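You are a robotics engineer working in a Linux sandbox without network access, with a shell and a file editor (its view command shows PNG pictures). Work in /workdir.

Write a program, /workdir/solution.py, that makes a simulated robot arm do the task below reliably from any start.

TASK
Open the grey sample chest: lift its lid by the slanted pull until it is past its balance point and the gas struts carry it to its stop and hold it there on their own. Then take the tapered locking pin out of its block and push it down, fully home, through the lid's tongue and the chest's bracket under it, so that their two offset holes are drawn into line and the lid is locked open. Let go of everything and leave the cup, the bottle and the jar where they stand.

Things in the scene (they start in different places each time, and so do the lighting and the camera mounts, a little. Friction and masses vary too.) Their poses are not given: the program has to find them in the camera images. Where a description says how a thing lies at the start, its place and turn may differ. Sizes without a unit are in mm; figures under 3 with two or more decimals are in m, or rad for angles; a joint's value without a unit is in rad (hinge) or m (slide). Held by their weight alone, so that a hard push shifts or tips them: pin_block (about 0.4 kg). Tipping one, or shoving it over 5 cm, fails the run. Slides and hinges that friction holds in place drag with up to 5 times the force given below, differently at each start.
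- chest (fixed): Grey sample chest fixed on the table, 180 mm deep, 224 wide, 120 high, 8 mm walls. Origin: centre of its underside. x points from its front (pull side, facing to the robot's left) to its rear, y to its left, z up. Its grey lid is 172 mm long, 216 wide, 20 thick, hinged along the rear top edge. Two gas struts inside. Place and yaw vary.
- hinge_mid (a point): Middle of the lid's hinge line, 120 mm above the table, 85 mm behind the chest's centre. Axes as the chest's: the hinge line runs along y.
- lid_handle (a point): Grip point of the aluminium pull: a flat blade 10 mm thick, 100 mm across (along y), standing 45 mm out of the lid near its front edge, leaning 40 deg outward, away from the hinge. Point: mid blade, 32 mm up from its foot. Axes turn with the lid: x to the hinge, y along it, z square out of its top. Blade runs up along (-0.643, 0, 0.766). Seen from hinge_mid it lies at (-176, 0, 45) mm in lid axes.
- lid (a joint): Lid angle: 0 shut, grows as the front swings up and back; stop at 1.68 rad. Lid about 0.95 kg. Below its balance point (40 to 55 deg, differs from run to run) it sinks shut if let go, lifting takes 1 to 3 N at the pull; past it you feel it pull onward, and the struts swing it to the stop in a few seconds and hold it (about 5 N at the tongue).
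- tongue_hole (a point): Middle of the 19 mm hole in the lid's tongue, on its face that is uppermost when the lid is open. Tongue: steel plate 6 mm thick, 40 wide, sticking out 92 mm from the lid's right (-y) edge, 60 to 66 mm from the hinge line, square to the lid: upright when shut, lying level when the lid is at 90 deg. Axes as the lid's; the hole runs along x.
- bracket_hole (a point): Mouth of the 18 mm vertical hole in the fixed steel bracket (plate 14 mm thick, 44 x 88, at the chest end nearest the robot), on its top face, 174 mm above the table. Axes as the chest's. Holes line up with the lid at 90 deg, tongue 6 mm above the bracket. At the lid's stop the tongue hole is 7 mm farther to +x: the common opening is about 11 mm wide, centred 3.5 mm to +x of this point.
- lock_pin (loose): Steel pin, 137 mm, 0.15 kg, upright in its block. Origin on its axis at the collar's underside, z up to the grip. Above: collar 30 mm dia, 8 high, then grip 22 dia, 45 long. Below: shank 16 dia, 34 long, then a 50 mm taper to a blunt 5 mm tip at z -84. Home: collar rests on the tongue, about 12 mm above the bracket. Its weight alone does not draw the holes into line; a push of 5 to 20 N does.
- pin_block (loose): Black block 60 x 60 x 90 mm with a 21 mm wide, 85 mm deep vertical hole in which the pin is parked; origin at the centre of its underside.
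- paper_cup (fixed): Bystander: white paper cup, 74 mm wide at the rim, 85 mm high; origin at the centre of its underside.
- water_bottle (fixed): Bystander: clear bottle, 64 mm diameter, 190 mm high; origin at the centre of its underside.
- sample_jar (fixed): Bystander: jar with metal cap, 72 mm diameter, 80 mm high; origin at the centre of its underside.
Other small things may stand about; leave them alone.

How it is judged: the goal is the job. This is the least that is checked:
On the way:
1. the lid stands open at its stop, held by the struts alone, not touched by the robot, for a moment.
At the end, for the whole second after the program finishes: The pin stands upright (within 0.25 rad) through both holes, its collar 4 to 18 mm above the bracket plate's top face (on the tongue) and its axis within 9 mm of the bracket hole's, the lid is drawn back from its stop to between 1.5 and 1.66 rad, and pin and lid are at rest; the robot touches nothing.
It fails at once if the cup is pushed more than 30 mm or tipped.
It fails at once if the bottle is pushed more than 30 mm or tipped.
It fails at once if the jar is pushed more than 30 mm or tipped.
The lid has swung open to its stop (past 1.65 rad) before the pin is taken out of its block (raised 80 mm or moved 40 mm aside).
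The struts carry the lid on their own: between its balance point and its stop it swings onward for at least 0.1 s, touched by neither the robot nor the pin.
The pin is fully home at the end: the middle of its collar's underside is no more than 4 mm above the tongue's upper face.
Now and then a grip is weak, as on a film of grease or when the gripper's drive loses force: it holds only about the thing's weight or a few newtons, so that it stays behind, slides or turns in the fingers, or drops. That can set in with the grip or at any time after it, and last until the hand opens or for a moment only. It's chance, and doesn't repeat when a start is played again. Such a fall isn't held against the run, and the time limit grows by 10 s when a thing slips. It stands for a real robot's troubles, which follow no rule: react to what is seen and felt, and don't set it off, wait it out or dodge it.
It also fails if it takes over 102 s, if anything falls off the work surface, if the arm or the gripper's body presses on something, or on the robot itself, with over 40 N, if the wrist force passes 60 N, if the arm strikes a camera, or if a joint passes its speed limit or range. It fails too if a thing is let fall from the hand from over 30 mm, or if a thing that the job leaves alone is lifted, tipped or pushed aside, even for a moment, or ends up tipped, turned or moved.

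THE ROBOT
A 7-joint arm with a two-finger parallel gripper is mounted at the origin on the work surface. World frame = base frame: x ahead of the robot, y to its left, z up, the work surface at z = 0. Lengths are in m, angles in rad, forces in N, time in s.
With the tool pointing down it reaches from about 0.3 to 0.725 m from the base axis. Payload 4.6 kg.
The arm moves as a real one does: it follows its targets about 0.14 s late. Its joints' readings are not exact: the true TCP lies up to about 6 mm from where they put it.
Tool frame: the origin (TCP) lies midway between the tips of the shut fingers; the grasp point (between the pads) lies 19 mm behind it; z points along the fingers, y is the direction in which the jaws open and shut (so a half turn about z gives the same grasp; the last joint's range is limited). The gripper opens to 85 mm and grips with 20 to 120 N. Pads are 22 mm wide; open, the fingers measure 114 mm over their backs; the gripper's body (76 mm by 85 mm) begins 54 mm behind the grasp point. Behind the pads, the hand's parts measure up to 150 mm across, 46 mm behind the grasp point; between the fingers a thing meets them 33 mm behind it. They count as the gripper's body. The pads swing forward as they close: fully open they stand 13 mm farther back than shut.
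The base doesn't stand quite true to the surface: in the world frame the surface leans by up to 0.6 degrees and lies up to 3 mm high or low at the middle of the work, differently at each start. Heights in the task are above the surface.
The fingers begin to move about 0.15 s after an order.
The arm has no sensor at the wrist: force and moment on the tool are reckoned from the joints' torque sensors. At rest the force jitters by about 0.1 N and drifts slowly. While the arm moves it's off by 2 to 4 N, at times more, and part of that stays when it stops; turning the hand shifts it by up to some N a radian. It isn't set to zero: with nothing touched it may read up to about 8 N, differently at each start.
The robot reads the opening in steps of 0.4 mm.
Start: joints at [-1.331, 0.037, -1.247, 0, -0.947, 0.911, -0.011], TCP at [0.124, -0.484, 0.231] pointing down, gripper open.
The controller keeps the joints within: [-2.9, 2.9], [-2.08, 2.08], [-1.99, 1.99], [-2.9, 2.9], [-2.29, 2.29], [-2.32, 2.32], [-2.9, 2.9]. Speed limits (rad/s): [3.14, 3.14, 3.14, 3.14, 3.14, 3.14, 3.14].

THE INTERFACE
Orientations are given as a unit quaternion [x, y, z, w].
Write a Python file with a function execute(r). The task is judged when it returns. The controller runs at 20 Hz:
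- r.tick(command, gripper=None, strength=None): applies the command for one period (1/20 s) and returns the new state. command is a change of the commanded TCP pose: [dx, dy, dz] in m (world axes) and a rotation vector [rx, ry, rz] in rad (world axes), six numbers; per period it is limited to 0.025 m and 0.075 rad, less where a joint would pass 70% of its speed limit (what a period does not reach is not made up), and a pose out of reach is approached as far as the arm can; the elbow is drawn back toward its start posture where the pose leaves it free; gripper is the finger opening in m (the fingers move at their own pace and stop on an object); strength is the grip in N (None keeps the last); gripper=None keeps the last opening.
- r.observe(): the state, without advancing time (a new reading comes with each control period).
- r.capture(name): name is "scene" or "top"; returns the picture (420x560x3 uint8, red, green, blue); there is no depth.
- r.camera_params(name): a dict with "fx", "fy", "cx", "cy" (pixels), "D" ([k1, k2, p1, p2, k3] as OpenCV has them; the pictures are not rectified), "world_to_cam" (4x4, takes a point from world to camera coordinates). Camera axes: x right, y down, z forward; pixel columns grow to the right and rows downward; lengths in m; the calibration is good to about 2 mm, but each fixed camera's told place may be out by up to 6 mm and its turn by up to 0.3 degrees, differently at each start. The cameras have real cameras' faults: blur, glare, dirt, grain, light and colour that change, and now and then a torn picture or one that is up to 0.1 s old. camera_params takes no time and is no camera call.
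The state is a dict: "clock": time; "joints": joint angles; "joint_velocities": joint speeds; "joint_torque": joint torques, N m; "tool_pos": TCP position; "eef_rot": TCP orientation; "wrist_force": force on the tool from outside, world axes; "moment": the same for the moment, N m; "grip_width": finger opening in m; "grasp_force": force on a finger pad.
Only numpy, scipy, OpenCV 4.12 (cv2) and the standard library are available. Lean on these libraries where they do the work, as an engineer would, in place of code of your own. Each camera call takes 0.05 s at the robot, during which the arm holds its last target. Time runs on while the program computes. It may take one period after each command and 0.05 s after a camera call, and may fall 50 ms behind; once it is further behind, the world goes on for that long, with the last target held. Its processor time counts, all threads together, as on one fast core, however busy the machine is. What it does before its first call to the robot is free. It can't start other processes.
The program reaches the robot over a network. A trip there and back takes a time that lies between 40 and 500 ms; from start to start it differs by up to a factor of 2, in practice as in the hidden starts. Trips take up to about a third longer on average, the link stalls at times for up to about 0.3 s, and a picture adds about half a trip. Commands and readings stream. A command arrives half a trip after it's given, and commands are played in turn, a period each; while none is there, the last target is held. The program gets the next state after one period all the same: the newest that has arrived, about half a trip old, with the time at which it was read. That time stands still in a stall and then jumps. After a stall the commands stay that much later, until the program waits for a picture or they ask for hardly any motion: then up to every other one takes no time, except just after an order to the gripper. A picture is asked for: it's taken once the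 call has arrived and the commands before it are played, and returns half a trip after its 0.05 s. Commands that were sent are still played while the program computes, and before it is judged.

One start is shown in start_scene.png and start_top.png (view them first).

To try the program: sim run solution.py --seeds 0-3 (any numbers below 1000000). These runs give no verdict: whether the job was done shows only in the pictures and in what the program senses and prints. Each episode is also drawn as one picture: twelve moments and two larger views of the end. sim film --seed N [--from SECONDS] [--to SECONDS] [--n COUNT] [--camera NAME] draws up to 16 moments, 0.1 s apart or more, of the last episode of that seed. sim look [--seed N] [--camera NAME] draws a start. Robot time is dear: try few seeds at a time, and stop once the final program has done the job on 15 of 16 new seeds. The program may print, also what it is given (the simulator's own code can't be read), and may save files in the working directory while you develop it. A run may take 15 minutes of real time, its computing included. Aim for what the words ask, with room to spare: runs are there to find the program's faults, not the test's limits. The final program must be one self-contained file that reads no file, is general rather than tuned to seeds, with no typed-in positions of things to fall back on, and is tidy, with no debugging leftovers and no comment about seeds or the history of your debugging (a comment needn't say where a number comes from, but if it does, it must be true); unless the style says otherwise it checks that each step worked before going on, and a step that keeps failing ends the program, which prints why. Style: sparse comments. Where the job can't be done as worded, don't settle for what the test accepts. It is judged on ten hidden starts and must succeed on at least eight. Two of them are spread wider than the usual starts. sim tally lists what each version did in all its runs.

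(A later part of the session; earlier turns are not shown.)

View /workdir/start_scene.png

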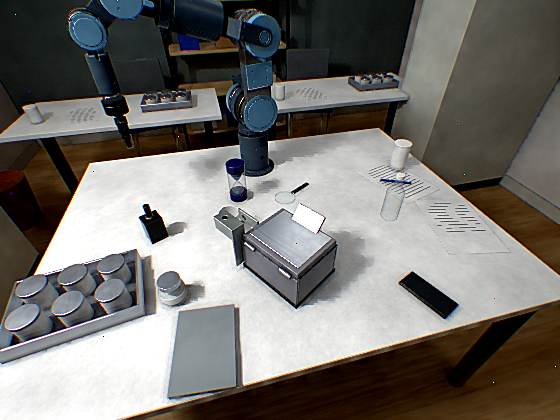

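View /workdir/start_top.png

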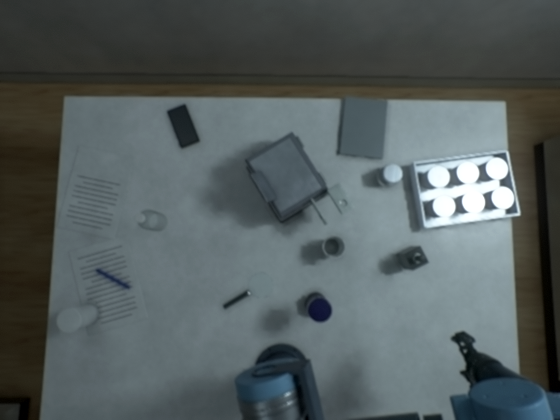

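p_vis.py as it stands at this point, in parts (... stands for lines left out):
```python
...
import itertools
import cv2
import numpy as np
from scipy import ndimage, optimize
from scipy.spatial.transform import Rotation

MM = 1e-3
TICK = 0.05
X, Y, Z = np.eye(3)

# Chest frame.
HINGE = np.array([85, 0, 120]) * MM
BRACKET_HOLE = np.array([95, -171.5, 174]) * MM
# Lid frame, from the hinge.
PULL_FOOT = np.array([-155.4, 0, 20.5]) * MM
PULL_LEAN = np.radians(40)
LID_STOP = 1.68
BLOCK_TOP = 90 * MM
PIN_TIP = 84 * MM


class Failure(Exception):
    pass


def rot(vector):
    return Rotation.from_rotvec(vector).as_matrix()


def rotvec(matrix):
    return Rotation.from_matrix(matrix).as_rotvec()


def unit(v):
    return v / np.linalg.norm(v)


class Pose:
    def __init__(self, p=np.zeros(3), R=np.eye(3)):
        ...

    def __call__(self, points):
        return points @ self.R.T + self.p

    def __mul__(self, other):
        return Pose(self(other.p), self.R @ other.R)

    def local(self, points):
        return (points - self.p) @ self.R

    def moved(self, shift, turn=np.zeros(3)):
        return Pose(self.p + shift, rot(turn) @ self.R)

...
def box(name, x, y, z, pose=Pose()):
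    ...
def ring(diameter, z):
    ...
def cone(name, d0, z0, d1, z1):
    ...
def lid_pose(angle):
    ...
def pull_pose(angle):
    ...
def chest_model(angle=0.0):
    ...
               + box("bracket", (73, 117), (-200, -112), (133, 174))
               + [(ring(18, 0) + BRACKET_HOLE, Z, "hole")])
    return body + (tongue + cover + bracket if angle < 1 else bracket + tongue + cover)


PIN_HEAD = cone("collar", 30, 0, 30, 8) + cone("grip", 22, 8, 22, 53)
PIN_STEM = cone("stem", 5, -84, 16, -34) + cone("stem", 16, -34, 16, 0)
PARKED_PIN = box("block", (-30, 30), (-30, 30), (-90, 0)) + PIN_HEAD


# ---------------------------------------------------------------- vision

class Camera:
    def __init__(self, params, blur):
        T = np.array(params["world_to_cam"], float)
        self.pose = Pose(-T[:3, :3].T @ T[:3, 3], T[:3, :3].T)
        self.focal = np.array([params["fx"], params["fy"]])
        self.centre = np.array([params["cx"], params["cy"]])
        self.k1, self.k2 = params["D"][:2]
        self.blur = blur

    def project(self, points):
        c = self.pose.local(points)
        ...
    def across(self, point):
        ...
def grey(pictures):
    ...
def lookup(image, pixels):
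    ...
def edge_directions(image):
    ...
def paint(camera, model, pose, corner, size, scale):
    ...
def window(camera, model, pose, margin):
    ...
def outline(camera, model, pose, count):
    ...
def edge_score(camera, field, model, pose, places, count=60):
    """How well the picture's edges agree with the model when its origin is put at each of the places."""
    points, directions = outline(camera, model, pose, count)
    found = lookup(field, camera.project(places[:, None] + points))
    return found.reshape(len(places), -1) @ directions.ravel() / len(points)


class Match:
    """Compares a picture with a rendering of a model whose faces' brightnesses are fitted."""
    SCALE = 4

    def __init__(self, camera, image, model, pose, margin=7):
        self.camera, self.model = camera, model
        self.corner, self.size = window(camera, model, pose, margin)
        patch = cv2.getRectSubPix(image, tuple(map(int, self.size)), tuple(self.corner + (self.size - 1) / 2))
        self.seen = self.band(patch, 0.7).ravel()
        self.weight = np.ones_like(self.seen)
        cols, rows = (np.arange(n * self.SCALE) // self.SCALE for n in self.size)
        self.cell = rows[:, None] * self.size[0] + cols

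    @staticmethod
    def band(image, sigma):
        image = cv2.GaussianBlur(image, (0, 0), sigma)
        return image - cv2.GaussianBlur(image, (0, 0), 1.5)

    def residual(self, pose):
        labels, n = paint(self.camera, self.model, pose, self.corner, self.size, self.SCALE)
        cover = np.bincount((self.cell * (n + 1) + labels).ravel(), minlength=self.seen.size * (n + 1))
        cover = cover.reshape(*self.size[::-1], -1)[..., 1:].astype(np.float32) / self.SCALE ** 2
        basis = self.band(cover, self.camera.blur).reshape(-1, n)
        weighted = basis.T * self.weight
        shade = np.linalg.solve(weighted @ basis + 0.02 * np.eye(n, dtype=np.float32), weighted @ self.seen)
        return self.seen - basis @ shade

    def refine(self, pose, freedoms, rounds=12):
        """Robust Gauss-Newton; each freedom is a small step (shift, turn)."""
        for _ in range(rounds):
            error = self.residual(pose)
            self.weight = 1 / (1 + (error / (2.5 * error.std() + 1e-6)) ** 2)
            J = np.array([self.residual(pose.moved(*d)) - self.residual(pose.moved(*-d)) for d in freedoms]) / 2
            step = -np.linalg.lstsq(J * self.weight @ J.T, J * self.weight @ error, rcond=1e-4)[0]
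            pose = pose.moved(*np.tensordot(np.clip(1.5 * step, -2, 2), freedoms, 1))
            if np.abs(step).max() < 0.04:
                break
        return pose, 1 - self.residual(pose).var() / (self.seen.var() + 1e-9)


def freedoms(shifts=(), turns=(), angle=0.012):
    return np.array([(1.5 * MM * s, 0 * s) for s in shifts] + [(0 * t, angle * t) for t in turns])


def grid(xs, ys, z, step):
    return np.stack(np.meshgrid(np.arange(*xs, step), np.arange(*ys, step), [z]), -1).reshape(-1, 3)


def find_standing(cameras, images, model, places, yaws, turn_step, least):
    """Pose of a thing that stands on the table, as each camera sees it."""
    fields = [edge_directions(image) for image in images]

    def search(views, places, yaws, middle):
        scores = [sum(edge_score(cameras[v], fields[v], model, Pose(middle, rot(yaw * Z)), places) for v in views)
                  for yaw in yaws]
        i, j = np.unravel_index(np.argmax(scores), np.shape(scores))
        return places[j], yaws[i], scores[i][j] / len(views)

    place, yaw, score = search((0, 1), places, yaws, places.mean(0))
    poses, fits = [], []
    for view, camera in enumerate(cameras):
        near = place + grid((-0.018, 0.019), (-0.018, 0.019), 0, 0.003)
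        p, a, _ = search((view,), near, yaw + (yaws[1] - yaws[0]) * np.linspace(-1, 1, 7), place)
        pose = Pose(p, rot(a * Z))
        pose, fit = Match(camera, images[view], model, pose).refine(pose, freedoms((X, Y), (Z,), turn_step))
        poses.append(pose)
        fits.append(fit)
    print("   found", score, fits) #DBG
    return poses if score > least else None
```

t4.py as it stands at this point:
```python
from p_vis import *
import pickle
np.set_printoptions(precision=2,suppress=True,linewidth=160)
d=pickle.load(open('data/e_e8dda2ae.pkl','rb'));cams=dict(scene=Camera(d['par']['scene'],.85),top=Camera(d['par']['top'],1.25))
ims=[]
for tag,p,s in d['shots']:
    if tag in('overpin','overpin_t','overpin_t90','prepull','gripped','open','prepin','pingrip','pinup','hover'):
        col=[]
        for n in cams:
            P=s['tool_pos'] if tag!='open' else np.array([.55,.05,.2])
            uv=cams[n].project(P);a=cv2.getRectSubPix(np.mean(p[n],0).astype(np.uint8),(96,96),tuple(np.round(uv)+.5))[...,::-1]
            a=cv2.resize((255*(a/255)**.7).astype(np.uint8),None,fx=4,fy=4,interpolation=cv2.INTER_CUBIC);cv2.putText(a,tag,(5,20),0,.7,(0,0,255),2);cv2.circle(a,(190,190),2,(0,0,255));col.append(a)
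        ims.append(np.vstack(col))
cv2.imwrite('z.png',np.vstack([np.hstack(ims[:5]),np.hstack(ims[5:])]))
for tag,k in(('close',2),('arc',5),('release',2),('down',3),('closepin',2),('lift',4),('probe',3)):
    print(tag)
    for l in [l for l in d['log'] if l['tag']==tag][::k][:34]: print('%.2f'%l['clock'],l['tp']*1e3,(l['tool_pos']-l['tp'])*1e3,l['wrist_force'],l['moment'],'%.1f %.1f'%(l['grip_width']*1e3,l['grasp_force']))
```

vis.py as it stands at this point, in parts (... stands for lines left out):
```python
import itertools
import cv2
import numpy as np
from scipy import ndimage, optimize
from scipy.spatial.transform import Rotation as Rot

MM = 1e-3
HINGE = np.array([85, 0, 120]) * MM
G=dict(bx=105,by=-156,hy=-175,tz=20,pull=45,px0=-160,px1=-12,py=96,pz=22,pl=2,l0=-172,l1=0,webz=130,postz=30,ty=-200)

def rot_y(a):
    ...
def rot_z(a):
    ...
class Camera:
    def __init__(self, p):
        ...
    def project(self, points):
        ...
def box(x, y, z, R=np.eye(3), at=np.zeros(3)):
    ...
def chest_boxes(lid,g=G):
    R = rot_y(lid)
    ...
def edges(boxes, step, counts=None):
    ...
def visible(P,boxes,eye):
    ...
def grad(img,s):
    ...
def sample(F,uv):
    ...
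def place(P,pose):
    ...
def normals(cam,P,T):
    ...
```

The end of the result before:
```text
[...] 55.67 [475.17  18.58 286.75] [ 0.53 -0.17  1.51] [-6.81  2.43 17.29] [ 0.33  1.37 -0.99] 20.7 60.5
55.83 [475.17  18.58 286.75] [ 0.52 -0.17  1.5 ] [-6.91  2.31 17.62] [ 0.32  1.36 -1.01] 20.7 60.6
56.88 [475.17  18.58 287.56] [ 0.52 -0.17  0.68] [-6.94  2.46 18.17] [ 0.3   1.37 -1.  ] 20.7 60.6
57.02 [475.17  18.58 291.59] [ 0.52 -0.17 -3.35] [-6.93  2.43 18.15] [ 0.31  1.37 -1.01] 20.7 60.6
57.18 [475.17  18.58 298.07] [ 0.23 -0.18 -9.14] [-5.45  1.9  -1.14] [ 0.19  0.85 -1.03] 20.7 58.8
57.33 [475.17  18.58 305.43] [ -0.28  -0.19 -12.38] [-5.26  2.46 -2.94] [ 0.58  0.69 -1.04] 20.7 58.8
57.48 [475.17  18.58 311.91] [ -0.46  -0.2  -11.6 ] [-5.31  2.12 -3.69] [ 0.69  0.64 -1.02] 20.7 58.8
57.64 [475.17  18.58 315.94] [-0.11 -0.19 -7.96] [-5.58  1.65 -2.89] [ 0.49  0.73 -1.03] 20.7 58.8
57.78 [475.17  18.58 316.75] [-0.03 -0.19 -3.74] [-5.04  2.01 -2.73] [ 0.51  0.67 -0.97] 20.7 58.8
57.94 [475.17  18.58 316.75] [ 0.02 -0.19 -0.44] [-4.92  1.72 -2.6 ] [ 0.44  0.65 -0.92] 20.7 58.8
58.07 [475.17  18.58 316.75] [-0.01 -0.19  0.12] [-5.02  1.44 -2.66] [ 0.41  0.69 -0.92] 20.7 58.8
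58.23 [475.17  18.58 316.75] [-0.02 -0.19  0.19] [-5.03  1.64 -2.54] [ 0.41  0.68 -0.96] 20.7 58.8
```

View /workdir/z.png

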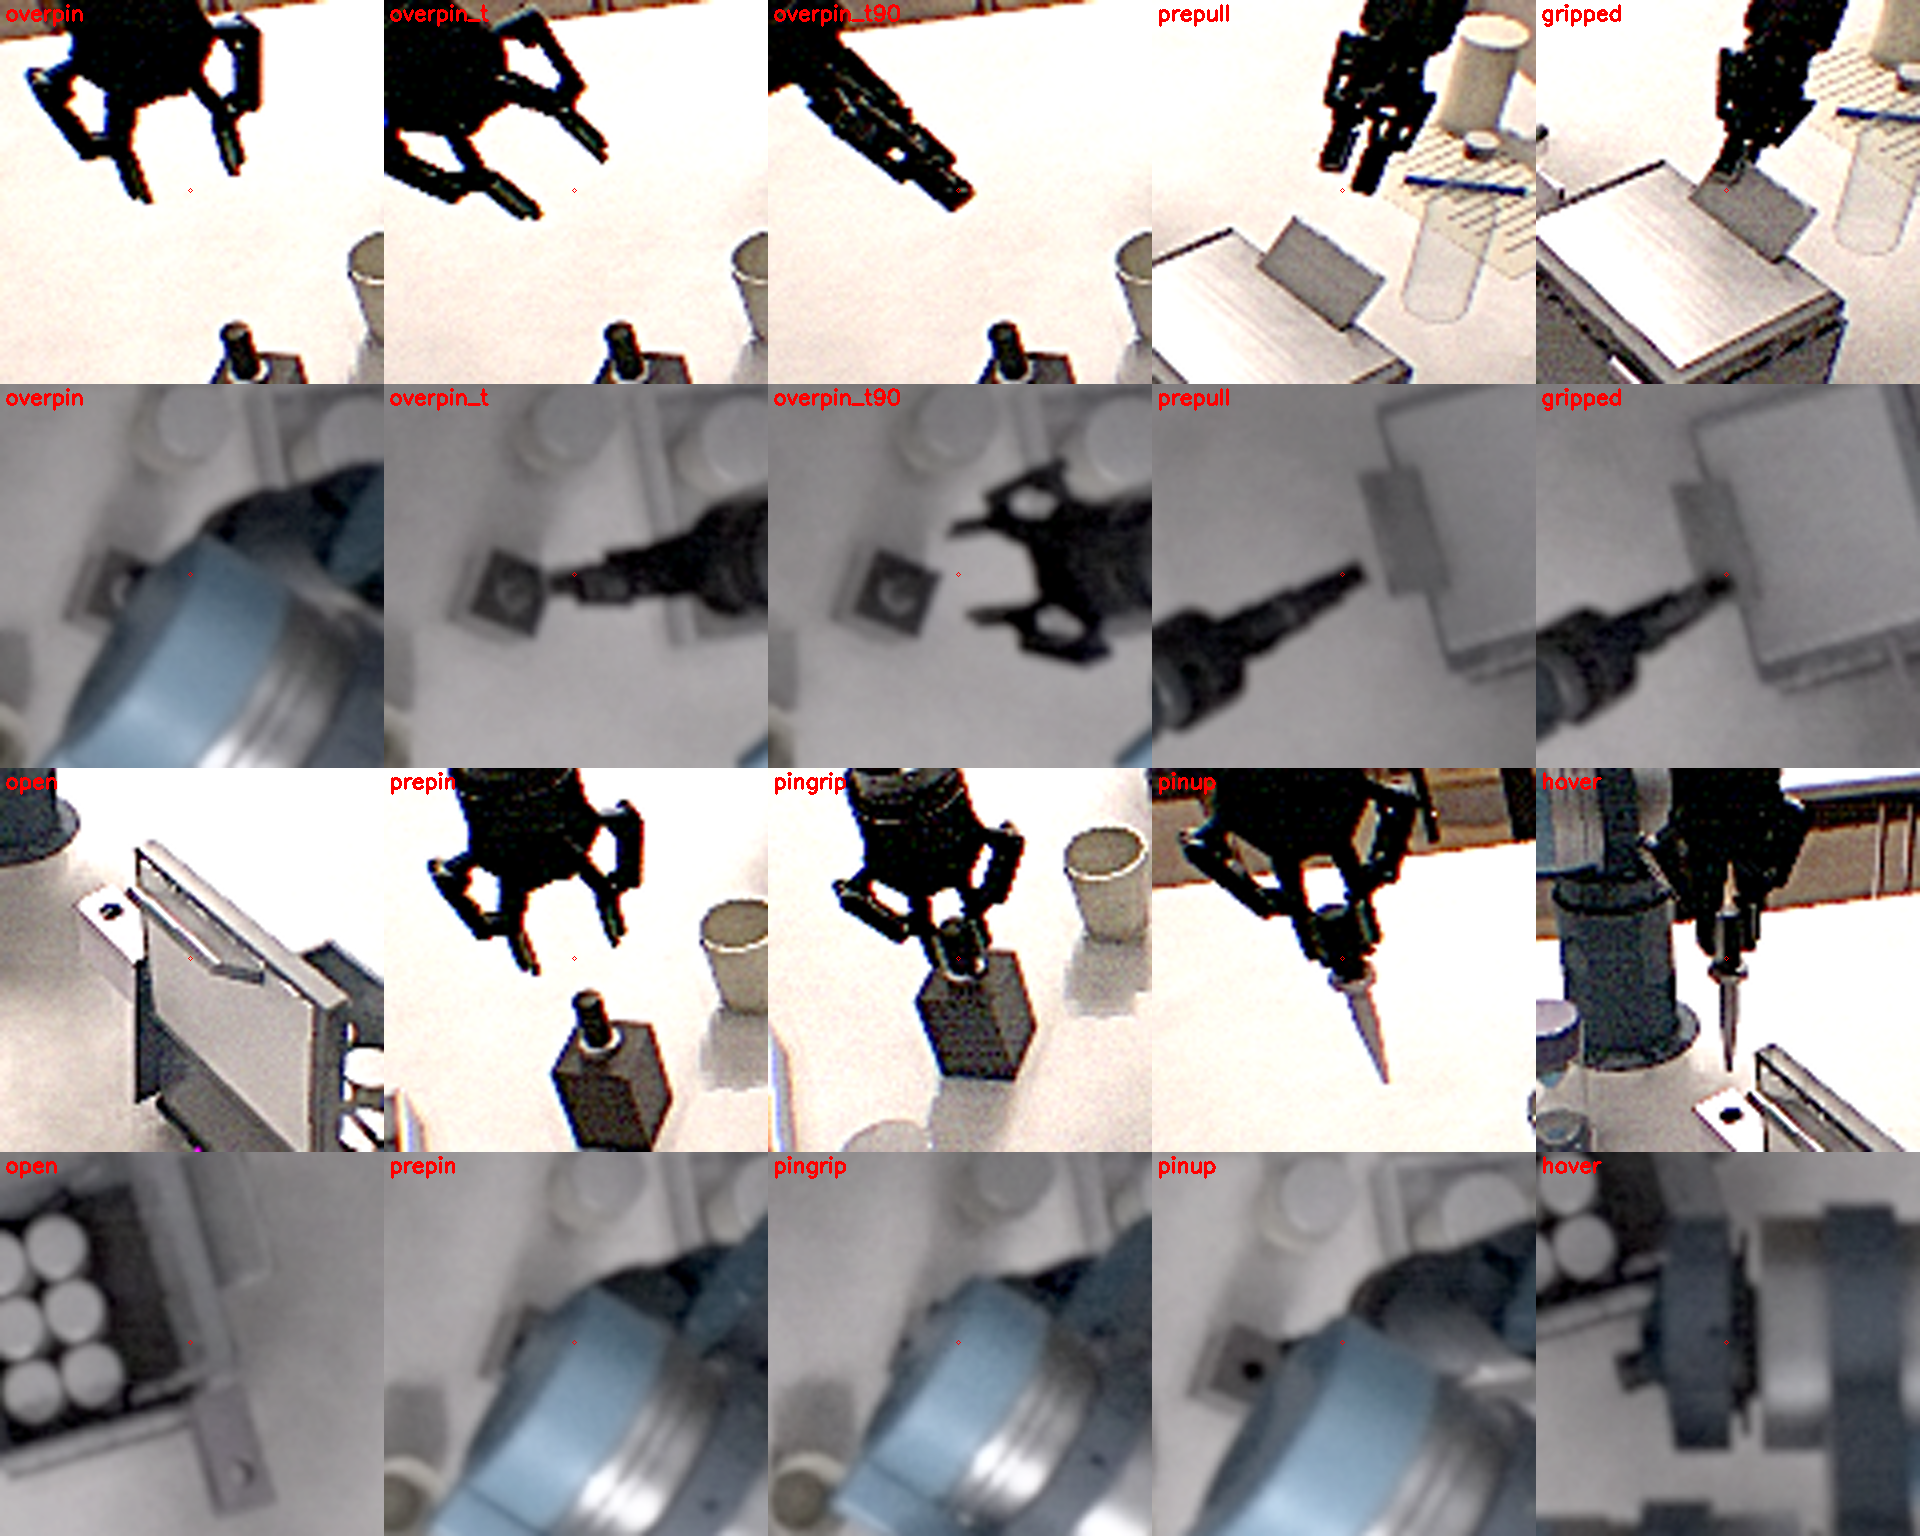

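```bash
cd /workdir; python3 - <<'E'
s=open('p_vis.py').read()
a=s.index('class Match:');b=s.index('def freedoms')
s=s[:a]+'''class Match:
    """Compares a picture with a rendering of a model whose faces' brightnesses are fitted."""
    SCALE = 4

    def __init__(self, camera, image, model, pose, margin=7, behind=None):
        self.camera, self.model = camera, model
        self.corner, self.size = window(camera, model, pose, margin)
        self.behind = None if behind is None else self.crop(behind)
        self.seen = self.band(self.crop(image), 0.7).ravel()
        self.mask = self.weight = np.ones_like(self.seen)
        cols, rows = (np.arange(n * self.SCALE) // self.SCALE for n in self.size)
        self.cell = rows[:, None] * self.size[0] + cols

    def crop(self, image):
        return cv2.getRectSubPix(image, tuple(map(int, self.size)), tuple(self.corner + (self.size - 1) / 2))

    @staticmethod
    def band(image, sigma):
        image = cv2.GaussianBlur(image, (0, 0), sigma)
        return image - cv2.GaussianBlur(image, (0, 0), 1.5)

    def ignore(self, model, pose):
        labels, _ = paint(self.camera, model, pose, self.corner, self.size, 1)
        self.mask = self.weight = (cv2.dilate(labels, np.ones((3, 3))) == 0).astype(np.float32).ravel()

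    def residual(self, pose):
        labels, n = paint(self.camera, self.model, pose, self.corner, self.size, self.SCALE)
        cover = np.bincount((self.cell * (n + 1) + labels).ravel(), minlength=self.seen.size * (n + 1))
        cover = cover.reshape(*self.size[::-1], -1).astype(np.float32) / self.SCALE ** 2
        basis = self.band(cover, self.camera.blur)
        if self.behind is not None:
            uncovered = cv2.GaussianBlur(cover[..., 0], (0, 0), 0.5)
            basis[..., 0] = self.band((self.behind - np.median(self.behind)) * uncovered, 0.7)
        basis = basis.reshape(-1, n + 1)
        weighted = basis.T * self.weight
        shade = np.linalg.solve(weighted @ basis + 0.02 * np.eye(n + 1, dtype=np.float32), weighted @ self.seen)
        return (self.seen - basis @ shade) * self.mask

    def cost(self, pose):
        return float(np.mean(self.residual(pose) ** 2))

    def fit(self, pose):
        """Share of the picture's detail that the model explains and the background does not."""
        without = self.cost(pose.moved(0.3 * self.camera.across(pose.p)[0]))
        return 1 - self.cost(pose) / (without + 1e-9)

    def refine(self, pose, freedoms, rounds=12):
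        """Robust Gauss-Newton; each freedom is a small step (shift, turn)."""
        for _ in range(rounds):
            error = self.residual(pose)
            self.weight = self.mask / (1 + (error / (2.5 * error.std() + 1e-6)) ** 2)
            J = np.array([self.residual(pose.moved(*d)) - self.residual(pose.moved(*-d)) for d in freedoms]) / 2
            step = -np.linalg.lstsq(J * self.weight @ J.T, J * self.weight @ error, rcond=1e-4)[0]
            pose = pose.moved(*np.tensordot(np.clip(1.5 * step, -2, 2), freedoms, 1))
            if np.abs(step).max() < 0.04:
                break
        self.weight = self.mask
        return pose


'''+s[b:]
s=s.replace('''        pose, fit = Match(camera, images[view], model, pose).refine(pose, freedoms((X, Y), (Z,), turn_step))
        poses.append(pose)
        fits.append(fit)
    print("   found", score, fits) #DBG
''','''        poses.append(Match(camera, images[view], model, pose).refine(pose, freedoms((X, Y), (Z,), turn_step)))
''').replace("poses, fits = [], []","poses = []")
open('p_vis.py','w').write(s)
E
cat > t5.py <<'E'
from p_vis import *
import pickle,time
np.set_printoptions(precision=2,suppress=True,linewidth=160)
d=pickle.load(open('data/e_e8dda2ae.pkl','rb'));cams=dict(scene=Camera(d['par']['scene'],.85),top=Camera(d['par']['top'],1.25))
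S={t:({n:grey(p[n]) for n in p},Pose(s['tool_pos'],Rotation.from_quat(s['eef_rot']).as_matrix())) for t,p,s in d['shots']}
def fingers(g):
    one=box('f',(-g['bw'],g['bw']),(28,g['b']),(-60,g['bz']))+box('f',(-g['w'],g['w']),(g['i'],g['t']),(-60,-3.3))
    F=rot(np.pi*Z)
    return [(c@R.T,R@n,'f') for R in(np.eye(3),F) for c,n,_ in one]
g=dict(bw=8,b=39,bz=-14,w=11,i=25,t=32.5)
HAND=box('h',(-20,20),(-75,75),(-150,-42))
M=[]
for t in('overpin','overpin_t','overpin_t90','prepull','prepin'):
  for n,c in cams.items():
    if n=='top' and t in('overpin','prepin'):continue
    im,h=S[t];m=Match(c,im[n],fingers(g),h,8,S['start'][0][n]);m.ignore(HAND,h);A=c.across(h.p)
    p=min((h.moved(u[:2]@A) for u in grid((-.012,.013),(-.012,.013),0,.003)),key=m.cost);m.p=m.refine(p,freedoms(A));m.h=h;m.A=A;m.t=(t,n);M.append(m)
def rep():
  for m in M: print(m.t,m.A@(m.p.p-m.h.p)*1e3,round(m.fit(m.p),2))
rep()
for it in range(3):
  def res(x):
    F=fingers(dict(zip(g,x)));o=[]
    for m in M: m.model=F;o.append(m.residual(m.p)/m.seen.std())
    return np.concatenate(o)
  x=np.array(list(g.values()),float)
  for _ in range(3):
    J=np.array([res(x+e)-res(x-e) for e in np.eye(len(x))]).T/2;x-=np.linalg.lstsq(J,res(x))[0]
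  res(x);g=dict(zip(g,x));print(x)
  for m in M:m.p=m.refine(m.p,freedoms(m.A))
rep()
for t in('pinup','hover'):
    c=cams['scene'];im,h=S[t];p0=Pose(h.p-.018*Z);m=Match(c,im['scene'],PIN_STEM+PIN_HEAD,p0,10,S['open'][0]['scene']);m.ignore(box('f',(-12,12),(-28,28),(-45,0))+HAND,h);A=c.across(h.p)
    p=min((p0.moved(u[:2]@A) for u in grid((-.012,.013),(-.012,.013),0,.003)),key=m.cost);m.p=m.refine(p,freedoms(A));print(t,A@(m.p.p-p0.p)*1e3,m.fit(m.p));M.append(m)
C=find_standing(list(cams.values()),list(S['start'][0].values()),chest_model(),grid((.4,.85),(-.2,.45),0,.012),np.radians(np.arange(-125,-20,6)),.012,0)
for t in('start','lifted','released','open','prepin','hover'):
    m=Match(cams['scene'],S[t][0]['scene'],chest_model(0)+chest_model(.8)+chest_model(1.7),C[0]);o=[];t0=time.time()
    an=np.r_[0:1.5:.1,1.5:1.8:.02]
    for a in an: m.model=chest_model(a);o.append(m.cost(C[0]))
    print(t,an[np.argmin(o)],np.array(o)/min(o),time.time()-t0)
ims=[]
for m in M:
    sh=m.size[::-1];a=np.vstack([(m.seen*m.mask).reshape(sh),(m.seen*m.mask-m.residual(m.p)).reshape(sh)])
    ims.append(cv2.resize(np.clip(128+a/m.seen.std()*25,0,255).astype(np.uint8),(300,600),interpolation=cv2.INTER_CUBIC))
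cv2.imwrite('z.png',np.vstack([np.hstack(ims[:5]),np.hstack(ims[5:])]))
E
OMP_NUM_THREADS=1 python3 t5.py
```

View /workdir/z.png

```text
('overpin', 'scene') [ 0.37 -4.29] 0.6
('overpin_t', 'scene') [-0.18 -3.6 ] 0.67
('overpin_t', 'top') [ 2.27 -3.  ] 0.03
('overpin_t90', 'scene') [-0.42 -2.87] 0.72
('overpin_t90', 'top') [ 4.36 -1.19] 0.64
('prepull', 'scene') [ 2.45 -4.96] 0.75
('prepull', 'top') [-0.    4.82] 0.19
('prepin', 'scene') [ 0.6  -3.12] 0.59
[ 7.19 37.68 -8.6  10.24 25.95 31.36]
[ 6.94 37.67 -8.3   9.84 25.95 31.16]
[ 6.77 37.6  -8.07  9.86 25.88 31.15]
('overpin', 'scene') [ 0.8  -4.17] 0.9
('overpin_t', 'scene') [-0.33 -3.53] 0.9
('overpin_t', 'top') [ 2.67 -4.43] 0.03
('overpin_t90', 'scene') [ 0.65 -2.98] 0.89
('overpin_t90', 'top') [ 3.24 -1.1 ] 0.85
('prepull', 'scene') [ 1.61 -4.97] 0.92
('prepull', 'top') [1.59 4.34] 0.15
('prepin', 'scene') [ 1.01 -3.31] 0.85
pinup [ 0.96 -2.79] 0.8250461226915196
hover [ 0.65 -4.24] 0.6648981344674532
start 0.0 [1.   1.36 1.43 1.45 1.52 1.56 1.58 1.61 1.62 1.58 1.65 1.68 1.69 1.69 1.79 1.84 1.85 1.85 1.86 1.86 1.86 1.87 1.88 1.89 1.88 1.88 1.86 1.88 1.89 1.89 1.92] 0.17500710487365723
lifted 1.1 [1.15 1.15 1.13 1.13 1.13 1.13 1.15 1.15 1.14 1.13 1.1  1.   1.14 1.14 1.17 1.18 1.19 1.19 1.19 1.19 1.19 1.19 1.2  1.2  1.19 1.19 1.2  1.2  1.2  1.2  1.2 ] 0.18113279342651367
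released 1.6800000000000002 [1.37 1.38 1.38 1.38 1.38 1.38 1.39 1.38 1.39 1.36 1.38 1.36 1.33 1.33 1.31 1.31 1.28 1.28 1.27 1.26 1.25 1.21 1.26 1.07 1.   1.15 1.29 1.29 1.27 1.23 1.32] 0.15964055061340332
open 1.6800000000000002 [1.41 1.42 1.41 1.41 1.42 1.42 1.42 1.42 1.42 1.39 1.41 1.39 1.35 1.36 1.34 1.33 1.31 1.31 1.3  1.29 1.28 1.24 1.29 1.09 1.   1.16 1.32 1.32 1.3  1.24 1.35] 0.1670212745666504
prepin 1.6800000000000002 [1.44 1.45 1.44 1.44 1.45 1.46 1.46 1.46 1.46 1.43 1.45 1.43 1.39 1.39 1.37 1.36 1.33 1.34 1.32 1.31 1.31 1.26 1.31 1.09 1.   1.17 1.35 1.34 1.33 1.28 1.39] 0.17617011070251465
hover 1.6800000000000002 [1.38 1.39 1.38 1.38 1.39 1.39 1.38 1.38 1.39 1.36 1.39 1.36 1.33 1.34 1.32 1.31 1.29 1.28 1.28 1.26 1.25 1.21 1.26 1.06 1.   1.14 1.29 1.3  1.28 1.24 1.32] 0.17645764350891113
```

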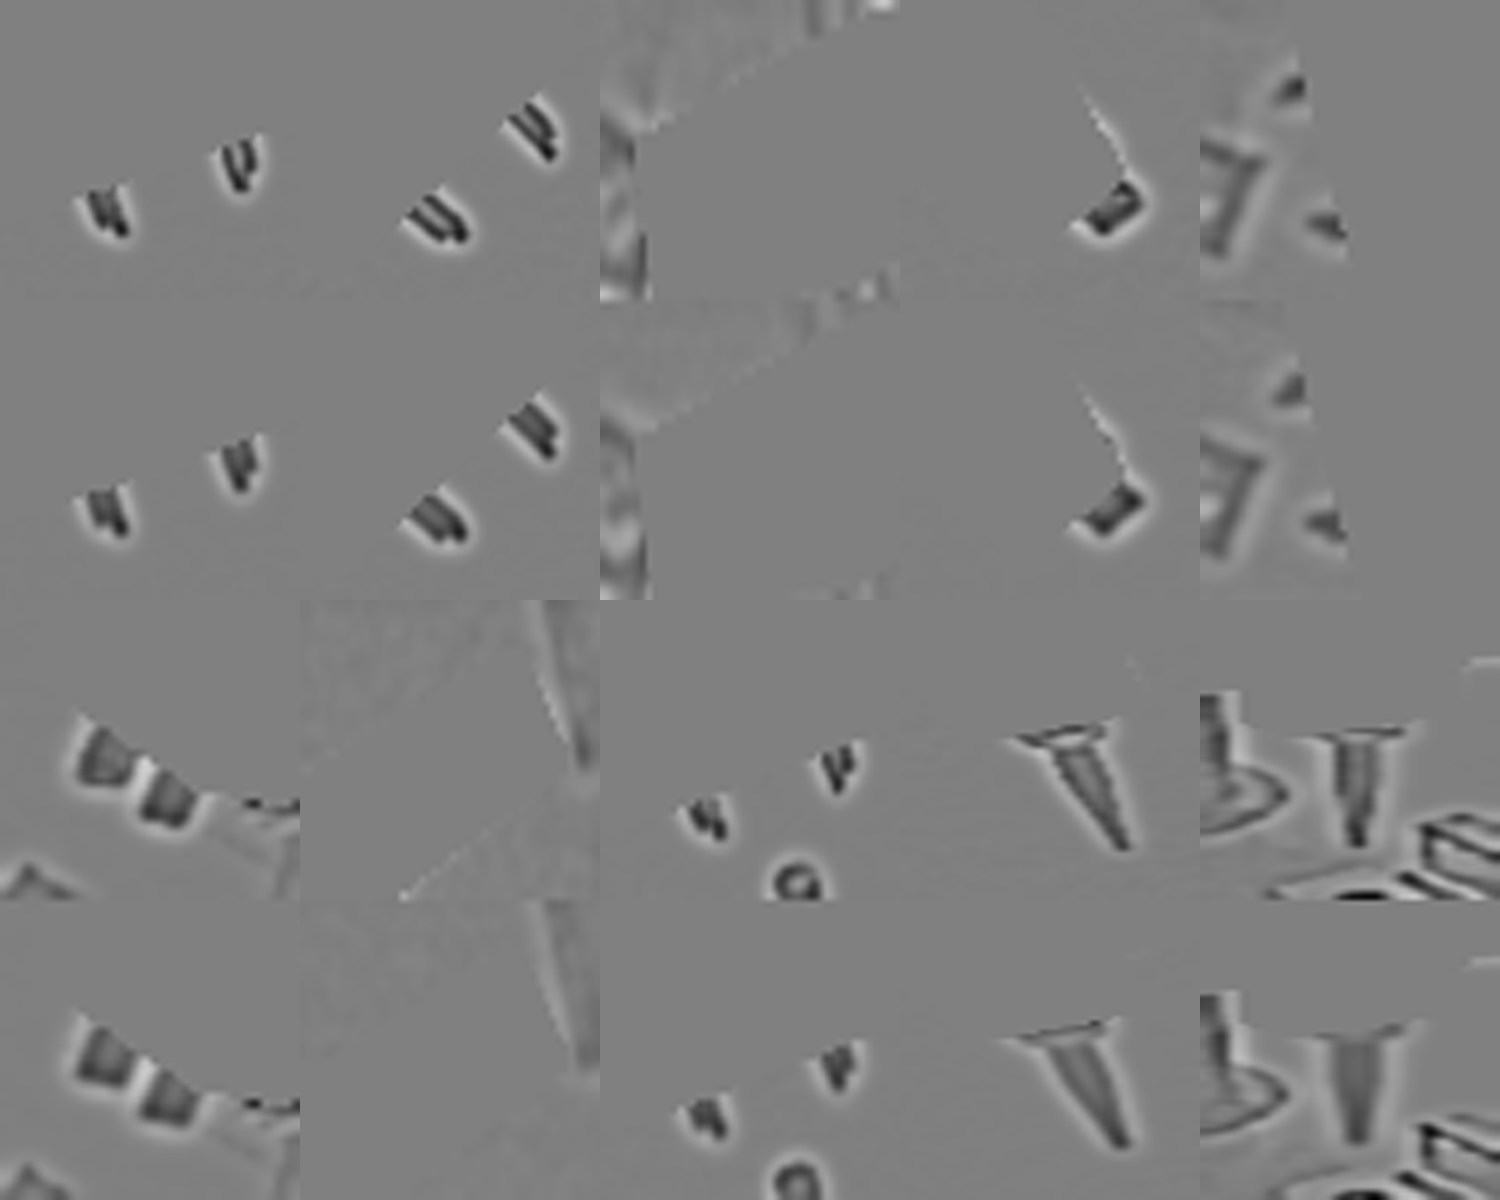

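```bash
cd /workdir; python3 - <<'E'
s=open('p_vis.py').read()
s=s.replace('''PIN_TIP = 84 * MM
''','''PIN_TIP = 84 * MM
PIN_TOP = 53 * MM
TONGUE_RISE = 12 * MM

SHOULDER = 0.295 * Z
HAND_LENGTH = 0.368
WRIST_REACH = 0.77
# Hand pointing down with its jaws along x of the frame this is applied to.
DOWN = np.array([[0, 1, 0], [1, 0, 0], [0, 0, -1.0]])
OPENING = 50 * MM
PIN_HOLD = 14 * MM
PULL_HOLD = 25 * MM
''')
s=s.replace('''    def local(self, points):''','''    def inverse(self):
        return Pose(-self.p @ self.R, self.R.T)

    def local(self, points):''')
s=s.replace('''+ PIN_HEAD

''','''+ PIN_HEAD
PIN = PIN_STEM + PIN_HEAD
# Tool frame; the fingertips as they look at OPENING.
FINGERTIPS = [(corners, normal, "finger") for half in (Pose(), Pose(R=rot(np.pi * Z)))
              for corners, normal, _ in (box("", (-7, 7), (28, 38), (-60, -9), half)
                                         + box("", (-10, 10), (26, 31.5), (-60, -4.2), half))]
HAND = box("hand", (-20, 20), (-75, 75), (-150, -42))
HOLDING_HAND = HAND + box("fingers", (-12, 12), (-28, 28), (-45, 0))

''',1)
a=s.index('def find_standing')
s=s[:a]
open('p_vis.py','w').write(s)
E
cat > p_main.py <<'E'
def find_standing(cameras, images, model, places, yaws, turn_step, least):
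    """Pose of a thing that stands on the table as each camera sees it, or None."""
    fields = [edge_directions(image) for image in images]

    def search(views, places, yaws, middle):
        scores = [sum(edge_score(cameras[v], fields[v], model, Pose(middle, rot(yaw * Z)), places) for v in views)
                  for yaw in yaws]
        i, j = np.unravel_index(np.argmax(scores), np.shape(scores))
        return places[j], yaws[i], scores[i][j] / len(views)

    place, yaw, score = search((SCENE, TOP), places, yaws, places.mean(0))
    if score < least:
        return None
    poses = []
    for view, camera in enumerate(cameras):
        near = place + grid((-0.018, 0.019), (-0.018, 0.019), 0, 0.003)
        p, a, _ = search((view,), near, yaw + (yaws[1] - yaws[0]) * np.linspace(-1, 1, 7), place)
        pose = Pose(p, rot(a * Z))
        poses.append(Match(camera, images[view], model, pose).refine(pose, freedoms((X, Y), (Z,), turn_step)))
    return poses


def triangulate(cameras, points):
    """The point nearest to each camera's line of sight through its own estimate."""
    across = [camera.across(point) for camera, point in zip(cameras, points)]
    return np.linalg.lstsq(np.vstack(across), np.concatenate([a @ p for a, p in zip(across, points)]), rcond=None)[0]


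def slide_to_fit(match, pose, reach):
    """Shifts a model across the line of sight until it fits the picture."""
    across = match.camera.across(pose.p)
    shifts = grid((-reach, reach + MM), (-reach, reach + MM), 0, 3 * MM)[:, :2] @ across
    return match.refine(min((pose.moved(s) for s in shifts), key=match.cost), freedoms(across))


# ---------------------------------------------------------------- motion

def wrist_distance(pose):
    return np.linalg.norm(pose(-HAND_LENGTH * Z) - SHOULDER)


def within_reach(pose):
    """The pose, drawn toward the base as far as the arm needs."""
    while wrist_distance(pose) > WRIST_REACH:
        pose = pose.moved(-5 * MM * unit(pose.p * [1, 1, 0]))
    return pose


def at_height(pose, z):
    return within_reach(Pose([*pose.p[:2], z], pose.R))


def eased(duration):
    steps = int(np.ceil(max(duration, 0.2) / TICK))
    return (1 - np.cos(np.pi * np.arange(1, steps + 1) / steps)) / 2


class Arm:
    def __init__(self, robot):
        self.robot = robot
        self.state = robot.observe()
        self.target = self.pose
        self.trail = collections.deque([self.target.p], maxlen=40)
        self.bias = self.state["wrist_force"]

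    @property
    def pose(self):
        return Pose(self.state["tool_pos"], Rotation.from_quat(self.state["eef_rot"]).as_matrix())

    @property
    def force(self):
        return self.state["wrist_force"] - self.bias

    @property
    def width(self):
        return self.state["grip_width"]

    def step(self, target=None, opening=None, strength=None):
        target = target or self.target
        command = np.r_[target.p - self.target.p, rotvec(target.R @ self.target.R.T)]
        self.state = self.robot.tick(command, opening, strength)
        self.target = target
        self.trail.append(target.p)
        if np.linalg.norm(np.array(self.trail) - self.state["tool_pos"], axis=1).min() > 0.03:
            raise Failure("the arm does not follow its path")

    def wait(self, duration):
        for _ in range(round(duration / TICK)):
            self.step()

    def move(self, goal, speed=0.4, limit=np.inf):
        """Straight move; stops early, returning False, if the force passes the limit."""
        start = self.target
        shift, turn = goal.p - start.p, rotvec(goal.R @ start.R.T)
        for share in eased(np.pi / 2 * max(np.linalg.norm(shift) / speed, np.linalg.norm(turn) / 1.1)):
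            self.step(start.moved(share * shift, share * turn))
            if np.linalg.norm(self.force) > limit:
                self.step(Pose(self.pose.p, self.target.R) if np.linalg.norm(self.pose.p - self.target.p) < 0.024 else None)
                return False
        return True

    def settle(self):
        for _ in range(40):
            self.step()
            if np.linalg.norm(self.pose.p - self.target.p) < 0.8 * MM and np.abs(self.state["joint_velocities"]).max() < 0.01:
                return True
        return False

    def reach(self, goal, speed=0.4):
        """Moves through free space, comes to rest there and zeroes the force."""
        for _ in range(2):
            self.move(goal, speed)
            if self.settle():
                self.bias = self.state["wrist_force"]
                return
            self.target = self.pose
        raise Failure("the arm cannot get to a pose it needs")

    def fingers(self, opening, strength=None):
        """Orders an opening and waits until the fingers have stopped."""
        before = self.width
        self.step(None, opening, strength)
        widths = []
        for _ in range(40):
            clock = self.state["clock"]
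            self.step()
            if self.state["clock"] > clock:
                widths.append(self.width)
            started = abs(self.width - before) > MM or len(widths) > 12
            if abs(self.width - opening) < MM or started and len(widths) > 3 and np.ptp(widths[-3:]) < 0.3 * MM:
                return

    def grasp(self, thickness, strength):
        """Closes gently on a thing; True if it is between the fingers."""
        for opening in np.arange(thickness + 16 * MM, thickness, -2 * MM):
            self.step(None, opening, strength)
        self.wait(0.1)
        self.fingers(0.0)
        self.wait(0.2)
        return self.holds(thickness)

    def holds(self, thickness):
        return abs(self.width - thickness) < 4 * MM

    def press(self, drop, force, lead=2 * MM, sideways=np.zeros(3), yielding=False):
        """Lowers the hand by drop, or until it meets the force; returns whether it got there.

        The target never leads the measured height by more than lead, which bounds the
        force on a sudden contact however late the readings come.
        """
        bottom = self.target.p[2] - drop
        for _ in range(int(drop / lead * 25) + 40):
            if self.force[2] > force:
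                return False
            if self.target.p[2] <= bottom + 1e-6:
                return True
            fall = np.clip(self.target.p[2] - max(self.pose.p[2] - lead, bottom), 0, lead / 6)
            shift = fall * (sideways / drop - Z)
            side = self.force * [1, 1, 0]
            if yielding and np.linalg.norm(side) > 8:
                shift += unit(side) * min(np.linalg.norm(side) - 8, 20) * 0.01 * MM
            self.step(self.target.moved(shift))
        return False


# ---------------------------------------------------------------- the job

class Job:
    def __init__(self, robot):
        self.robot = robot
        self.arm = Arm(robot)
        self.cameras = [Camera(robot.camera_params(name), blur) for name, blur in zip(CAMERAS, (0.85, 1.25))]
        self.offsets = [np.zeros(3), np.zeros(3)]

    def say(self, text):
        print(f"{self.arm.state['clock']:5.1f} s  {text}")

    def look(self, view, count=3):
        image = grey([self.robot.capture(CAMERAS[view]) for _ in range(count)])
        self.arm.step()
        return image

    def locate(self, seen, point=np.zeros(3), offsets=None):
        """Where the arm will find a point of a thing whose pose each camera has seen."""
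        return triangulate(self.cameras, [pose(point) - offset for pose, offset in zip(seen, offsets or self.offsets)])

    def chest_near(self, point, offsets=None):
        R = Rotation.from_matrix([pose.R for pose in self.chest_seen]).mean().as_matrix()
        return Pose(self.locate(self.chest_seen, point, offsets) - R @ point, R)

    def find_parked_pin(self, images):
        places = grid((0.22, 0.8), (-0.65, 0.2), BLOCK_TOP, 0.008)
        places = places[np.linalg.norm(places - self.chest_seen[TOP].p, axis=1) > 0.2]
        return find_standing(self.cameras, images, PARKED_PIN, places, np.radians(np.arange(0, 90, 15)), 0.04, 0.22)

    def survey(self):
        for _ in range(3):
            self.empty = [self.look(SCENE), self.look(TOP)]
            self.chest_seen = find_standing(self.cameras, self.empty, chest_model(),
                                            grid((0.38, 0.86), (-0.25, 0.45), 0, 0.012),
                                            np.radians(np.arange(-131, -14, 6)), 0.012, 0.3)
            self.pin_seen = self.chest_seen and self.find_parked_pin(self.empty)
            if self.pin_seen:
                return
        raise Failure("cannot find the " + ("pin in its block" if self.chest_seen else "chest"))

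    def sight_fingers(self, view):
        """How far from the arm's own reading a camera sees the fingertips, or None."""
        image = self.look(view)
        hand = self.arm.pose
        expected = hand.moved(self.offsets[view])
        match = Match(self.cameras[view], image, FINGERTIPS, expected, 8, self.empty[view])
        match.ignore(HAND, expected)
        seen = slide_to_fit(match, expected, 6 * MM if self.offsets[view].any() else 15 * MM)
        match.ignore(HAND, seen)
        seen = match.refine(seen, freedoms(match.camera.across(seen.p)))
        self.say(f"DBG fingers {view} {np.round((seen.p - hand.p) * 1e3, 1)} fit {match.fit(seen):.2f}")
        return seen.p - hand.p if match.fit(seen) > 0.4 else None

    def calibrate(self):
        """Shows the fingertips to both cameras near the bracket, before a plain background."""
        def clutter(point):
            pixels = [c.project(point) for c in self.cameras]
            patches = [cv2.getRectSubPix(image, (36, 36), tuple(at)) for image, at in zip(self.empty, pixels)]
            return sum(patch.std() / patch.mean() for patch in patches)

        hole = self.locate(self.chest_seen, BRACKET_HOLE)
        spots = hole * [1, 1, 0] + grid((-0.03, 0.1), (-0.22, -0.07), 0.26, 0.03)
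        spots = sorted(spots, key=lambda spot: clutter(spot) + 0.3 * np.linalg.norm(spot - hole))
        leaning = rot(-np.pi / 4 * Z) @ rot(0.8 * X) @ DOWN
        self.arm.step(None, OPENING, 20)
        self.arm.move(at_height(self.arm.target, 0.28))
        for spot in spots[:9:3]:
            self.arm.reach(within_reach(Pose(spot, leaning)))
            offsets = [self.sight_fingers(view) for view in (SCENE, TOP)]
            if all(offset is not None for offset in offsets):
                self.offsets = offsets
                self.chest = self.chest_near(BRACKET_HOLE)
                self.down = self.chest.R @ DOWN
                return
        raise Failure("cannot see the fingertips to calibrate the cameras")

    def local_offsets(self):
        offset = self.sight_fingers(SCENE)
        return self.offsets if offset is None else [offset, self.offsets[TOP]]

    def lid_angle(self, image):
        chest = self.chest_seen[SCENE]
        match = Match(self.cameras[SCENE], image, chest_model(0) + chest_model(0.8) + chest_model(LID_STOP), chest)

        def cost(angle):
            match.model = chest_model(angle)
            return match.cost(chest)

        rough = min(np.arange(0, 1.7, 0.04), key=cost)
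        return max(0.0, min(rough + np.arange(-0.03, 0.031, 0.01), key=cost))

    def lift_lid(self, start):
        """Takes the pull at lid angle start, swings it past the balance point and lets go."""
        arm, end = self.arm, np.clip(start + 0.25, 1.15, 1.6)
        grip_point = pull_pose(start)(PULL_HOLD * Z)
        chest = self.chest_near(grip_point)

        def hand(angle, out):
            return chest * pull_pose(angle) * Pose([0, -20 * MM, out], rot(lean * X) @ DOWN)

        # Leaning the hand toward the base, about the jaws' axis, keeps the wrist within reach.
        for lean in np.arange(0.1, 0.71, 0.1):
            if max(wrist_distance(hand(a, 0.1)) for a in np.linspace(start, end + 0.06, 5)) < WRIST_REACH - 0.01:
                break
        ready = hand(start, 0.09)
        clear = max(0.29, ready.p[2], arm.target.p[2])
        arm.move(at_height(ready, clear))
        arm.reach(ready)
        chest = self.chest_near(grip_point, self.local_offsets())
        # Closing a little above the shut lid's pull lifts it rather than pressing it down.
        first = start + 0.02
        held = arm.move(hand(first, PULL_HOLD), 0.08, 15) and arm.settle() and arm.grasp(10 * MM, 20)
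        angle, give = first, np.zeros(3)
        for share in eased(3.8 * (end - first)):
            held = held and arm.holds(10 * MM) and np.linalg.norm(arm.force) < 35
            if not held:
                self.say("lost the pull")
                break
            strain = np.linalg.norm(arm.force)
            if strain > 10:
                give += unit(arm.force) * (strain - 10) * 0.01 * MM
            angle = first + share * (end - first)
            arm.step(hand(angle, PULL_HOLD).moved(give))
        arm.step(None, 70 * MM)
        arm.wait(0.2)
        arm.move(hand(angle + 0.06, 0.1), 0.15)
        arm.step(None, OPENING)

    def open_lid(self):
        angle = 0.0
        for _ in range(3):
            self.lift_lid(angle)
            self.arm.move(at_height(self.arm.target, max(0.35, self.arm.target.p[2])))
            for _ in range(8):
                self.arm.wait(0.4)
                before, angle = angle, self.lid_angle(self.look(SCENE, 1))
                self.say(f"lid at {angle:.2f} rad")
                if abs(angle - before) < 0.015:
                    break
            if angle > LID_STOP - 0.035:
                return
        raise Failure("the lid does not stay open at its stop")

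    def sight_pin(self, grip, sigma_z):
        """The held pin's pose in the tool frame as the scene camera shows it, or None."""
        image, camera = self.look(SCENE), self.cameras[SCENE]
        hand = self.arm.pose
        shown = hand.moved(self.offsets[SCENE])
        expected = shown * grip
        match = Match(camera, image, PIN, expected, 14, self.empty[SCENE])
        match.ignore(HOLDING_HAND, shown)
        slid = min((expected * Pose(-s * Z) for s in np.arange(-6, 37, 3) * MM), key=match.cost)
        seen = slide_to_fit(match, slid, 6 * MM)
        across = camera.across(expected.p)
        miss = across @ (seen.p - expected.p)
        spread = np.diag([2 * MM, 2 * MM, max(sigma_z, np.linalg.norm(miss) * (sigma_z > MM))]) ** 2
        shift = spread @ across.T @ np.linalg.solve(across @ spread @ across.T, miss)
        self.say(f"DBG pin miss {np.round(miss * 1e3, 1)} shift {np.round(shift @ self.chest.R * 1e3, 1)} fit {match.fit(seen):.2f}")
        if match.fit(seen) < 0.2:
            return None
        return hand.inverse() * (hand * grip).moved(shift)

    def take_pin(self):
        """Draws the pin from its block; returns its pose in the tool frame, or None."""
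        arm = self.arm
        ready = Pose(self.locate(self.pin_seen) + 0.095 * Z, self.down)
        arm.move(at_height(ready, max(0.3, arm.target.p[2] - 0.05)))
        arm.reach(ready)
        pin = Pose(self.locate(self.pin_seen, offsets=self.local_offsets()), self.chest.R)
        hand = Pose(pin.p + PIN_HOLD * Z, self.down)
        arm.move(hand.moved(0.05 * Z), 0.15)
        if not (arm.move(hand, 0.06, 12) and arm.settle() and arm.grasp(21 * MM, 80)):
            return None
        arm.reach(hand.moved(0.11 * Z), 0.15)
        if not arm.holds(21 * MM):
            return None
        grip = hand.inverse() * pin
        self.sight_pin(grip, 2 * MM)
        return grip

    def insert_pin(self, grip):
        arm, chest = self.arm, self.chest
        hole = chest(BRACKET_HOLE)

        def hand(height, aside=np.zeros(3)):
            """The hand that holds the pin's tip at this height over the holes' common opening."""
            return Pose(hole + chest.R @ (3.5 * MM * X + aside) + (height + PIN_TIP) * Z, chest.R) * grip.inverse()

        hover = hand(0.04)
        arm.move(at_height(arm.target, hover.p[2]))
        arm.move(hover.moved(chest.R @ [0.04, -0.04, 0]))
        arm.reach(hover, 0.2)
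        grip = self.sight_pin(grip, 2 * MM) or grip
        arm.move(hand(TONGUE_RISE + 0.014), 0.08)
        arm.reach(hand(TONGUE_RISE + 0.007), 0.03)
        ok = arm.press(TONGUE_RISE + 0.007 + 0.008, 8)
        self.say(f"DBG entered {ok} {np.round(arm.force @ chest.R, 1)}")
        if not ok:
            arm.move(hand(0.04))
            raise Failure("blocked")
        ok = arm.press(0.03, 25, 5 * MM, chest.R @ (-3 * MM * X), True)
        self.say(f"DBG taper {ok} {np.round(arm.force @ chest.R, 1)}")
        ok = arm.press(0.027, 25, 5 * MM, yielding=True)
        self.say(f"DBG shank {ok} {np.round(arm.force @ chest.R, 1)}")
        ok = arm.press(0.025, 24, 2.2 * MM, yielding=True)
        arm.wait(0.3)
        self.say(f"DBG home {ok} {np.round(arm.force @ chest.R, 1)} at {np.round(((arm.pose * grip).p - hole) @ chest.R * 1e3, 1)}")
        arm.step(arm.target.moved(1.5 * MM * Z))
        arm.fingers(OPENING)
        arm.reach(arm.target.moved(0.1 * Z), 0.2)
        image = self.look(SCENE)
        self.say(f"lid at {self.lid_angle(image):.2f}")

    def run(self):
        self.survey()
        self.calibrate()
        self.open_lid()
        grip = self.take_pin()
        if not grip:
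            raise Failure("no pin")
        self.insert_pin(grip)


def execute(r):
    cv2.setNumThreads(1)
    try:
        Job(r).run()
    except Failure as failure:
        print("Stopped:", failure)
E
sed -i 's/^import itertools/import collections\nimport itertools/; s/import ndimage, optimize/import ndimage/; s/^X, Y, Z = np.eye(3)/&\nCAMERAS = ("scene", "top")\nSCENE, TOP = 0, 1/' p_vis.py
cat > harness.py <<'E'

import pickle,zlib
_execute=execute
class _Rec:
    def __init__(s,r): s.r=r;s.log=[];s.shots=[];s.last=None
    def tick(s,c,g=None,st=None):
        s.last=s.r.tick(c,g,st);s.log.append(dict(s.last,cmd=c,g=g));return s.last
    def observe(s): s.last=s.r.observe();return s.last
    def camera_params(s,n): return s.r.camera_params(n)
    def capture(s,n):
        a=s.r.capture(n);s.shots.append((n,a,len(s.log)));return a
def execute(r):
    R=_Rec(r);par={n:r.camera_params(n) for n in CAMERAS}
    k='%08x'%zlib.crc32(np.asarray(par['top']['world_to_cam']).tobytes());print('KEY',k)
    def save(): pickle.dump(dict(par=par,shots=R.shots,log=R.log),open('data/r_%s.pkl'%k,'wb'))
    try: _execute(R)
    finally: save()
E
cat > mk.sh <<'E'
cat p_vis.py p_main.py > solution.py; cat solution.py harness.py > dev.py
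E
sh mk.sh; time sim run dev.py --seeds 0-2
```

```text
seed 0: stopped at 51.64 s: the force at the wrist passed 60 N (51.64 s, 1.47 s of it while the program computed)
  peaks (forces smoothed over 0.04 s; joint_speed as a share of its limit): {'wrist_N': 61.04, 'joint_speed': 0.7}
  printed:
    KEY e4191a37
      7.9 s  DBG fingers 0 [-5.5  2.7  8.4] fit 0.41
      8.9 s  DBG fingers 1 [4.  3.3 0.3] fit 0.90
     16.0 s  DBG fingers 0 [-6.1  2.8  9.2] fit 0.85
     25.6 s  lid at 1.70 rad
     26.4 s  lid at 1.70 rad
     30.1 s  DBG fingers 0 [-5.8  2.2  8.8] fit 0.64
     36.4 s  DBG pin miss [-8.5 -1.2] shift [7.9 0.3 4.1] fit 0.23
     40.0 s  DBG pin miss [ -0.1 -13.8] shift [ 0.3 -0.3 15.6] fit 0.23
     47.0 s  DBG entered True [ 9.1 -0.2  1.7]
     49.3 s  DBG taper True [7.7 0.1 2. ]
     51.4 s  DBG shank False [11.9 -4.2 25.2]
seed 1: ran (56.94 s, 2.19 s of it while the program computed)
  peaks (forces smoothed over 0.04 s; joint_speed as a share of its limit): {'wrist_N': 25.71, 'joint_speed': 0.69}
  printed:
    KEY 198083e8
      8.2 s  DBG fingers 0 [0.3 3.2 0.4] fit 0.70
      9.1 s  DBG fingers 1 [-4.7 10.4 -1.9] fit 0.96
     14.9 s  DBG fingers 0 [-1.1  1.3  0.2] fit 0.75
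     24.2 s  lid at 1.70 rad
     25.2 s  lid at 1.70 rad
     29.4 s  DBG fingers 0 [0.3 1.9 0.5] fit 0.42
     35.2 s  DBG pin miss [ 7.3 39.9] shift [  0.9  -0.5 -47.9] fit 0.20
     38.6 s  DBG pin miss [-2.9 -3.7] shift [ 1.3 -2.9  3.8] fit 0.25
     45.7 s  DBG entered True [ 8.5 -0.2  1.7]
     48.2 s  DBG taper True [10.2  1.7  3.7]
     50.5 s  DBG shank True [9.7 0.1 4.7]
     52.4 s  DBG home False [ 7.9 -5.4 28.5] at [ 2.8  0.3 15.3]
     55.2 s  lid at 1.65
seed 2: ran (16.92 s, 1.01 s of it while the program computed)
  peaks (forces smoothed over 0.04 s; joint_speed as a share of its limit): {'wrist_N': 2.15, 'joint_speed': 0.24}
  printed:
    KEY 77142b43
      8.1 s  DBG fingers 0 [-1.   6.7  2. ] fit 0.25
      9.3 s  DBG fingers 1 [6.3 2.3 1. ] fit 0.93
     11.2 s  DBG fingers 0 [-0.7  7.1  1.3] fit 0.24
     12.2 s  DBG fingers 1 [6.1 1.2 0.9] fit 0.92
     14.3 s  DBG fingers 0 [-1.1  6.4  1.1] fit 0.26
     15.4 s  DBG fingers 1 [6.3 1.2 0.5] fit 0.90
    Stopped: cannot see the fingertips to calibrate the cameras
seed 0 drawn, picture: /workdir/pics/film_17_0.png
seed 1 drawn, picture: /workdir/pics/film_17_1.png
seed 2 drawn, picture: /workdir/pics/film_17_2.png
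3 run

real	1m19.782s
user	0m0.036s
sys	0m0.008s
```

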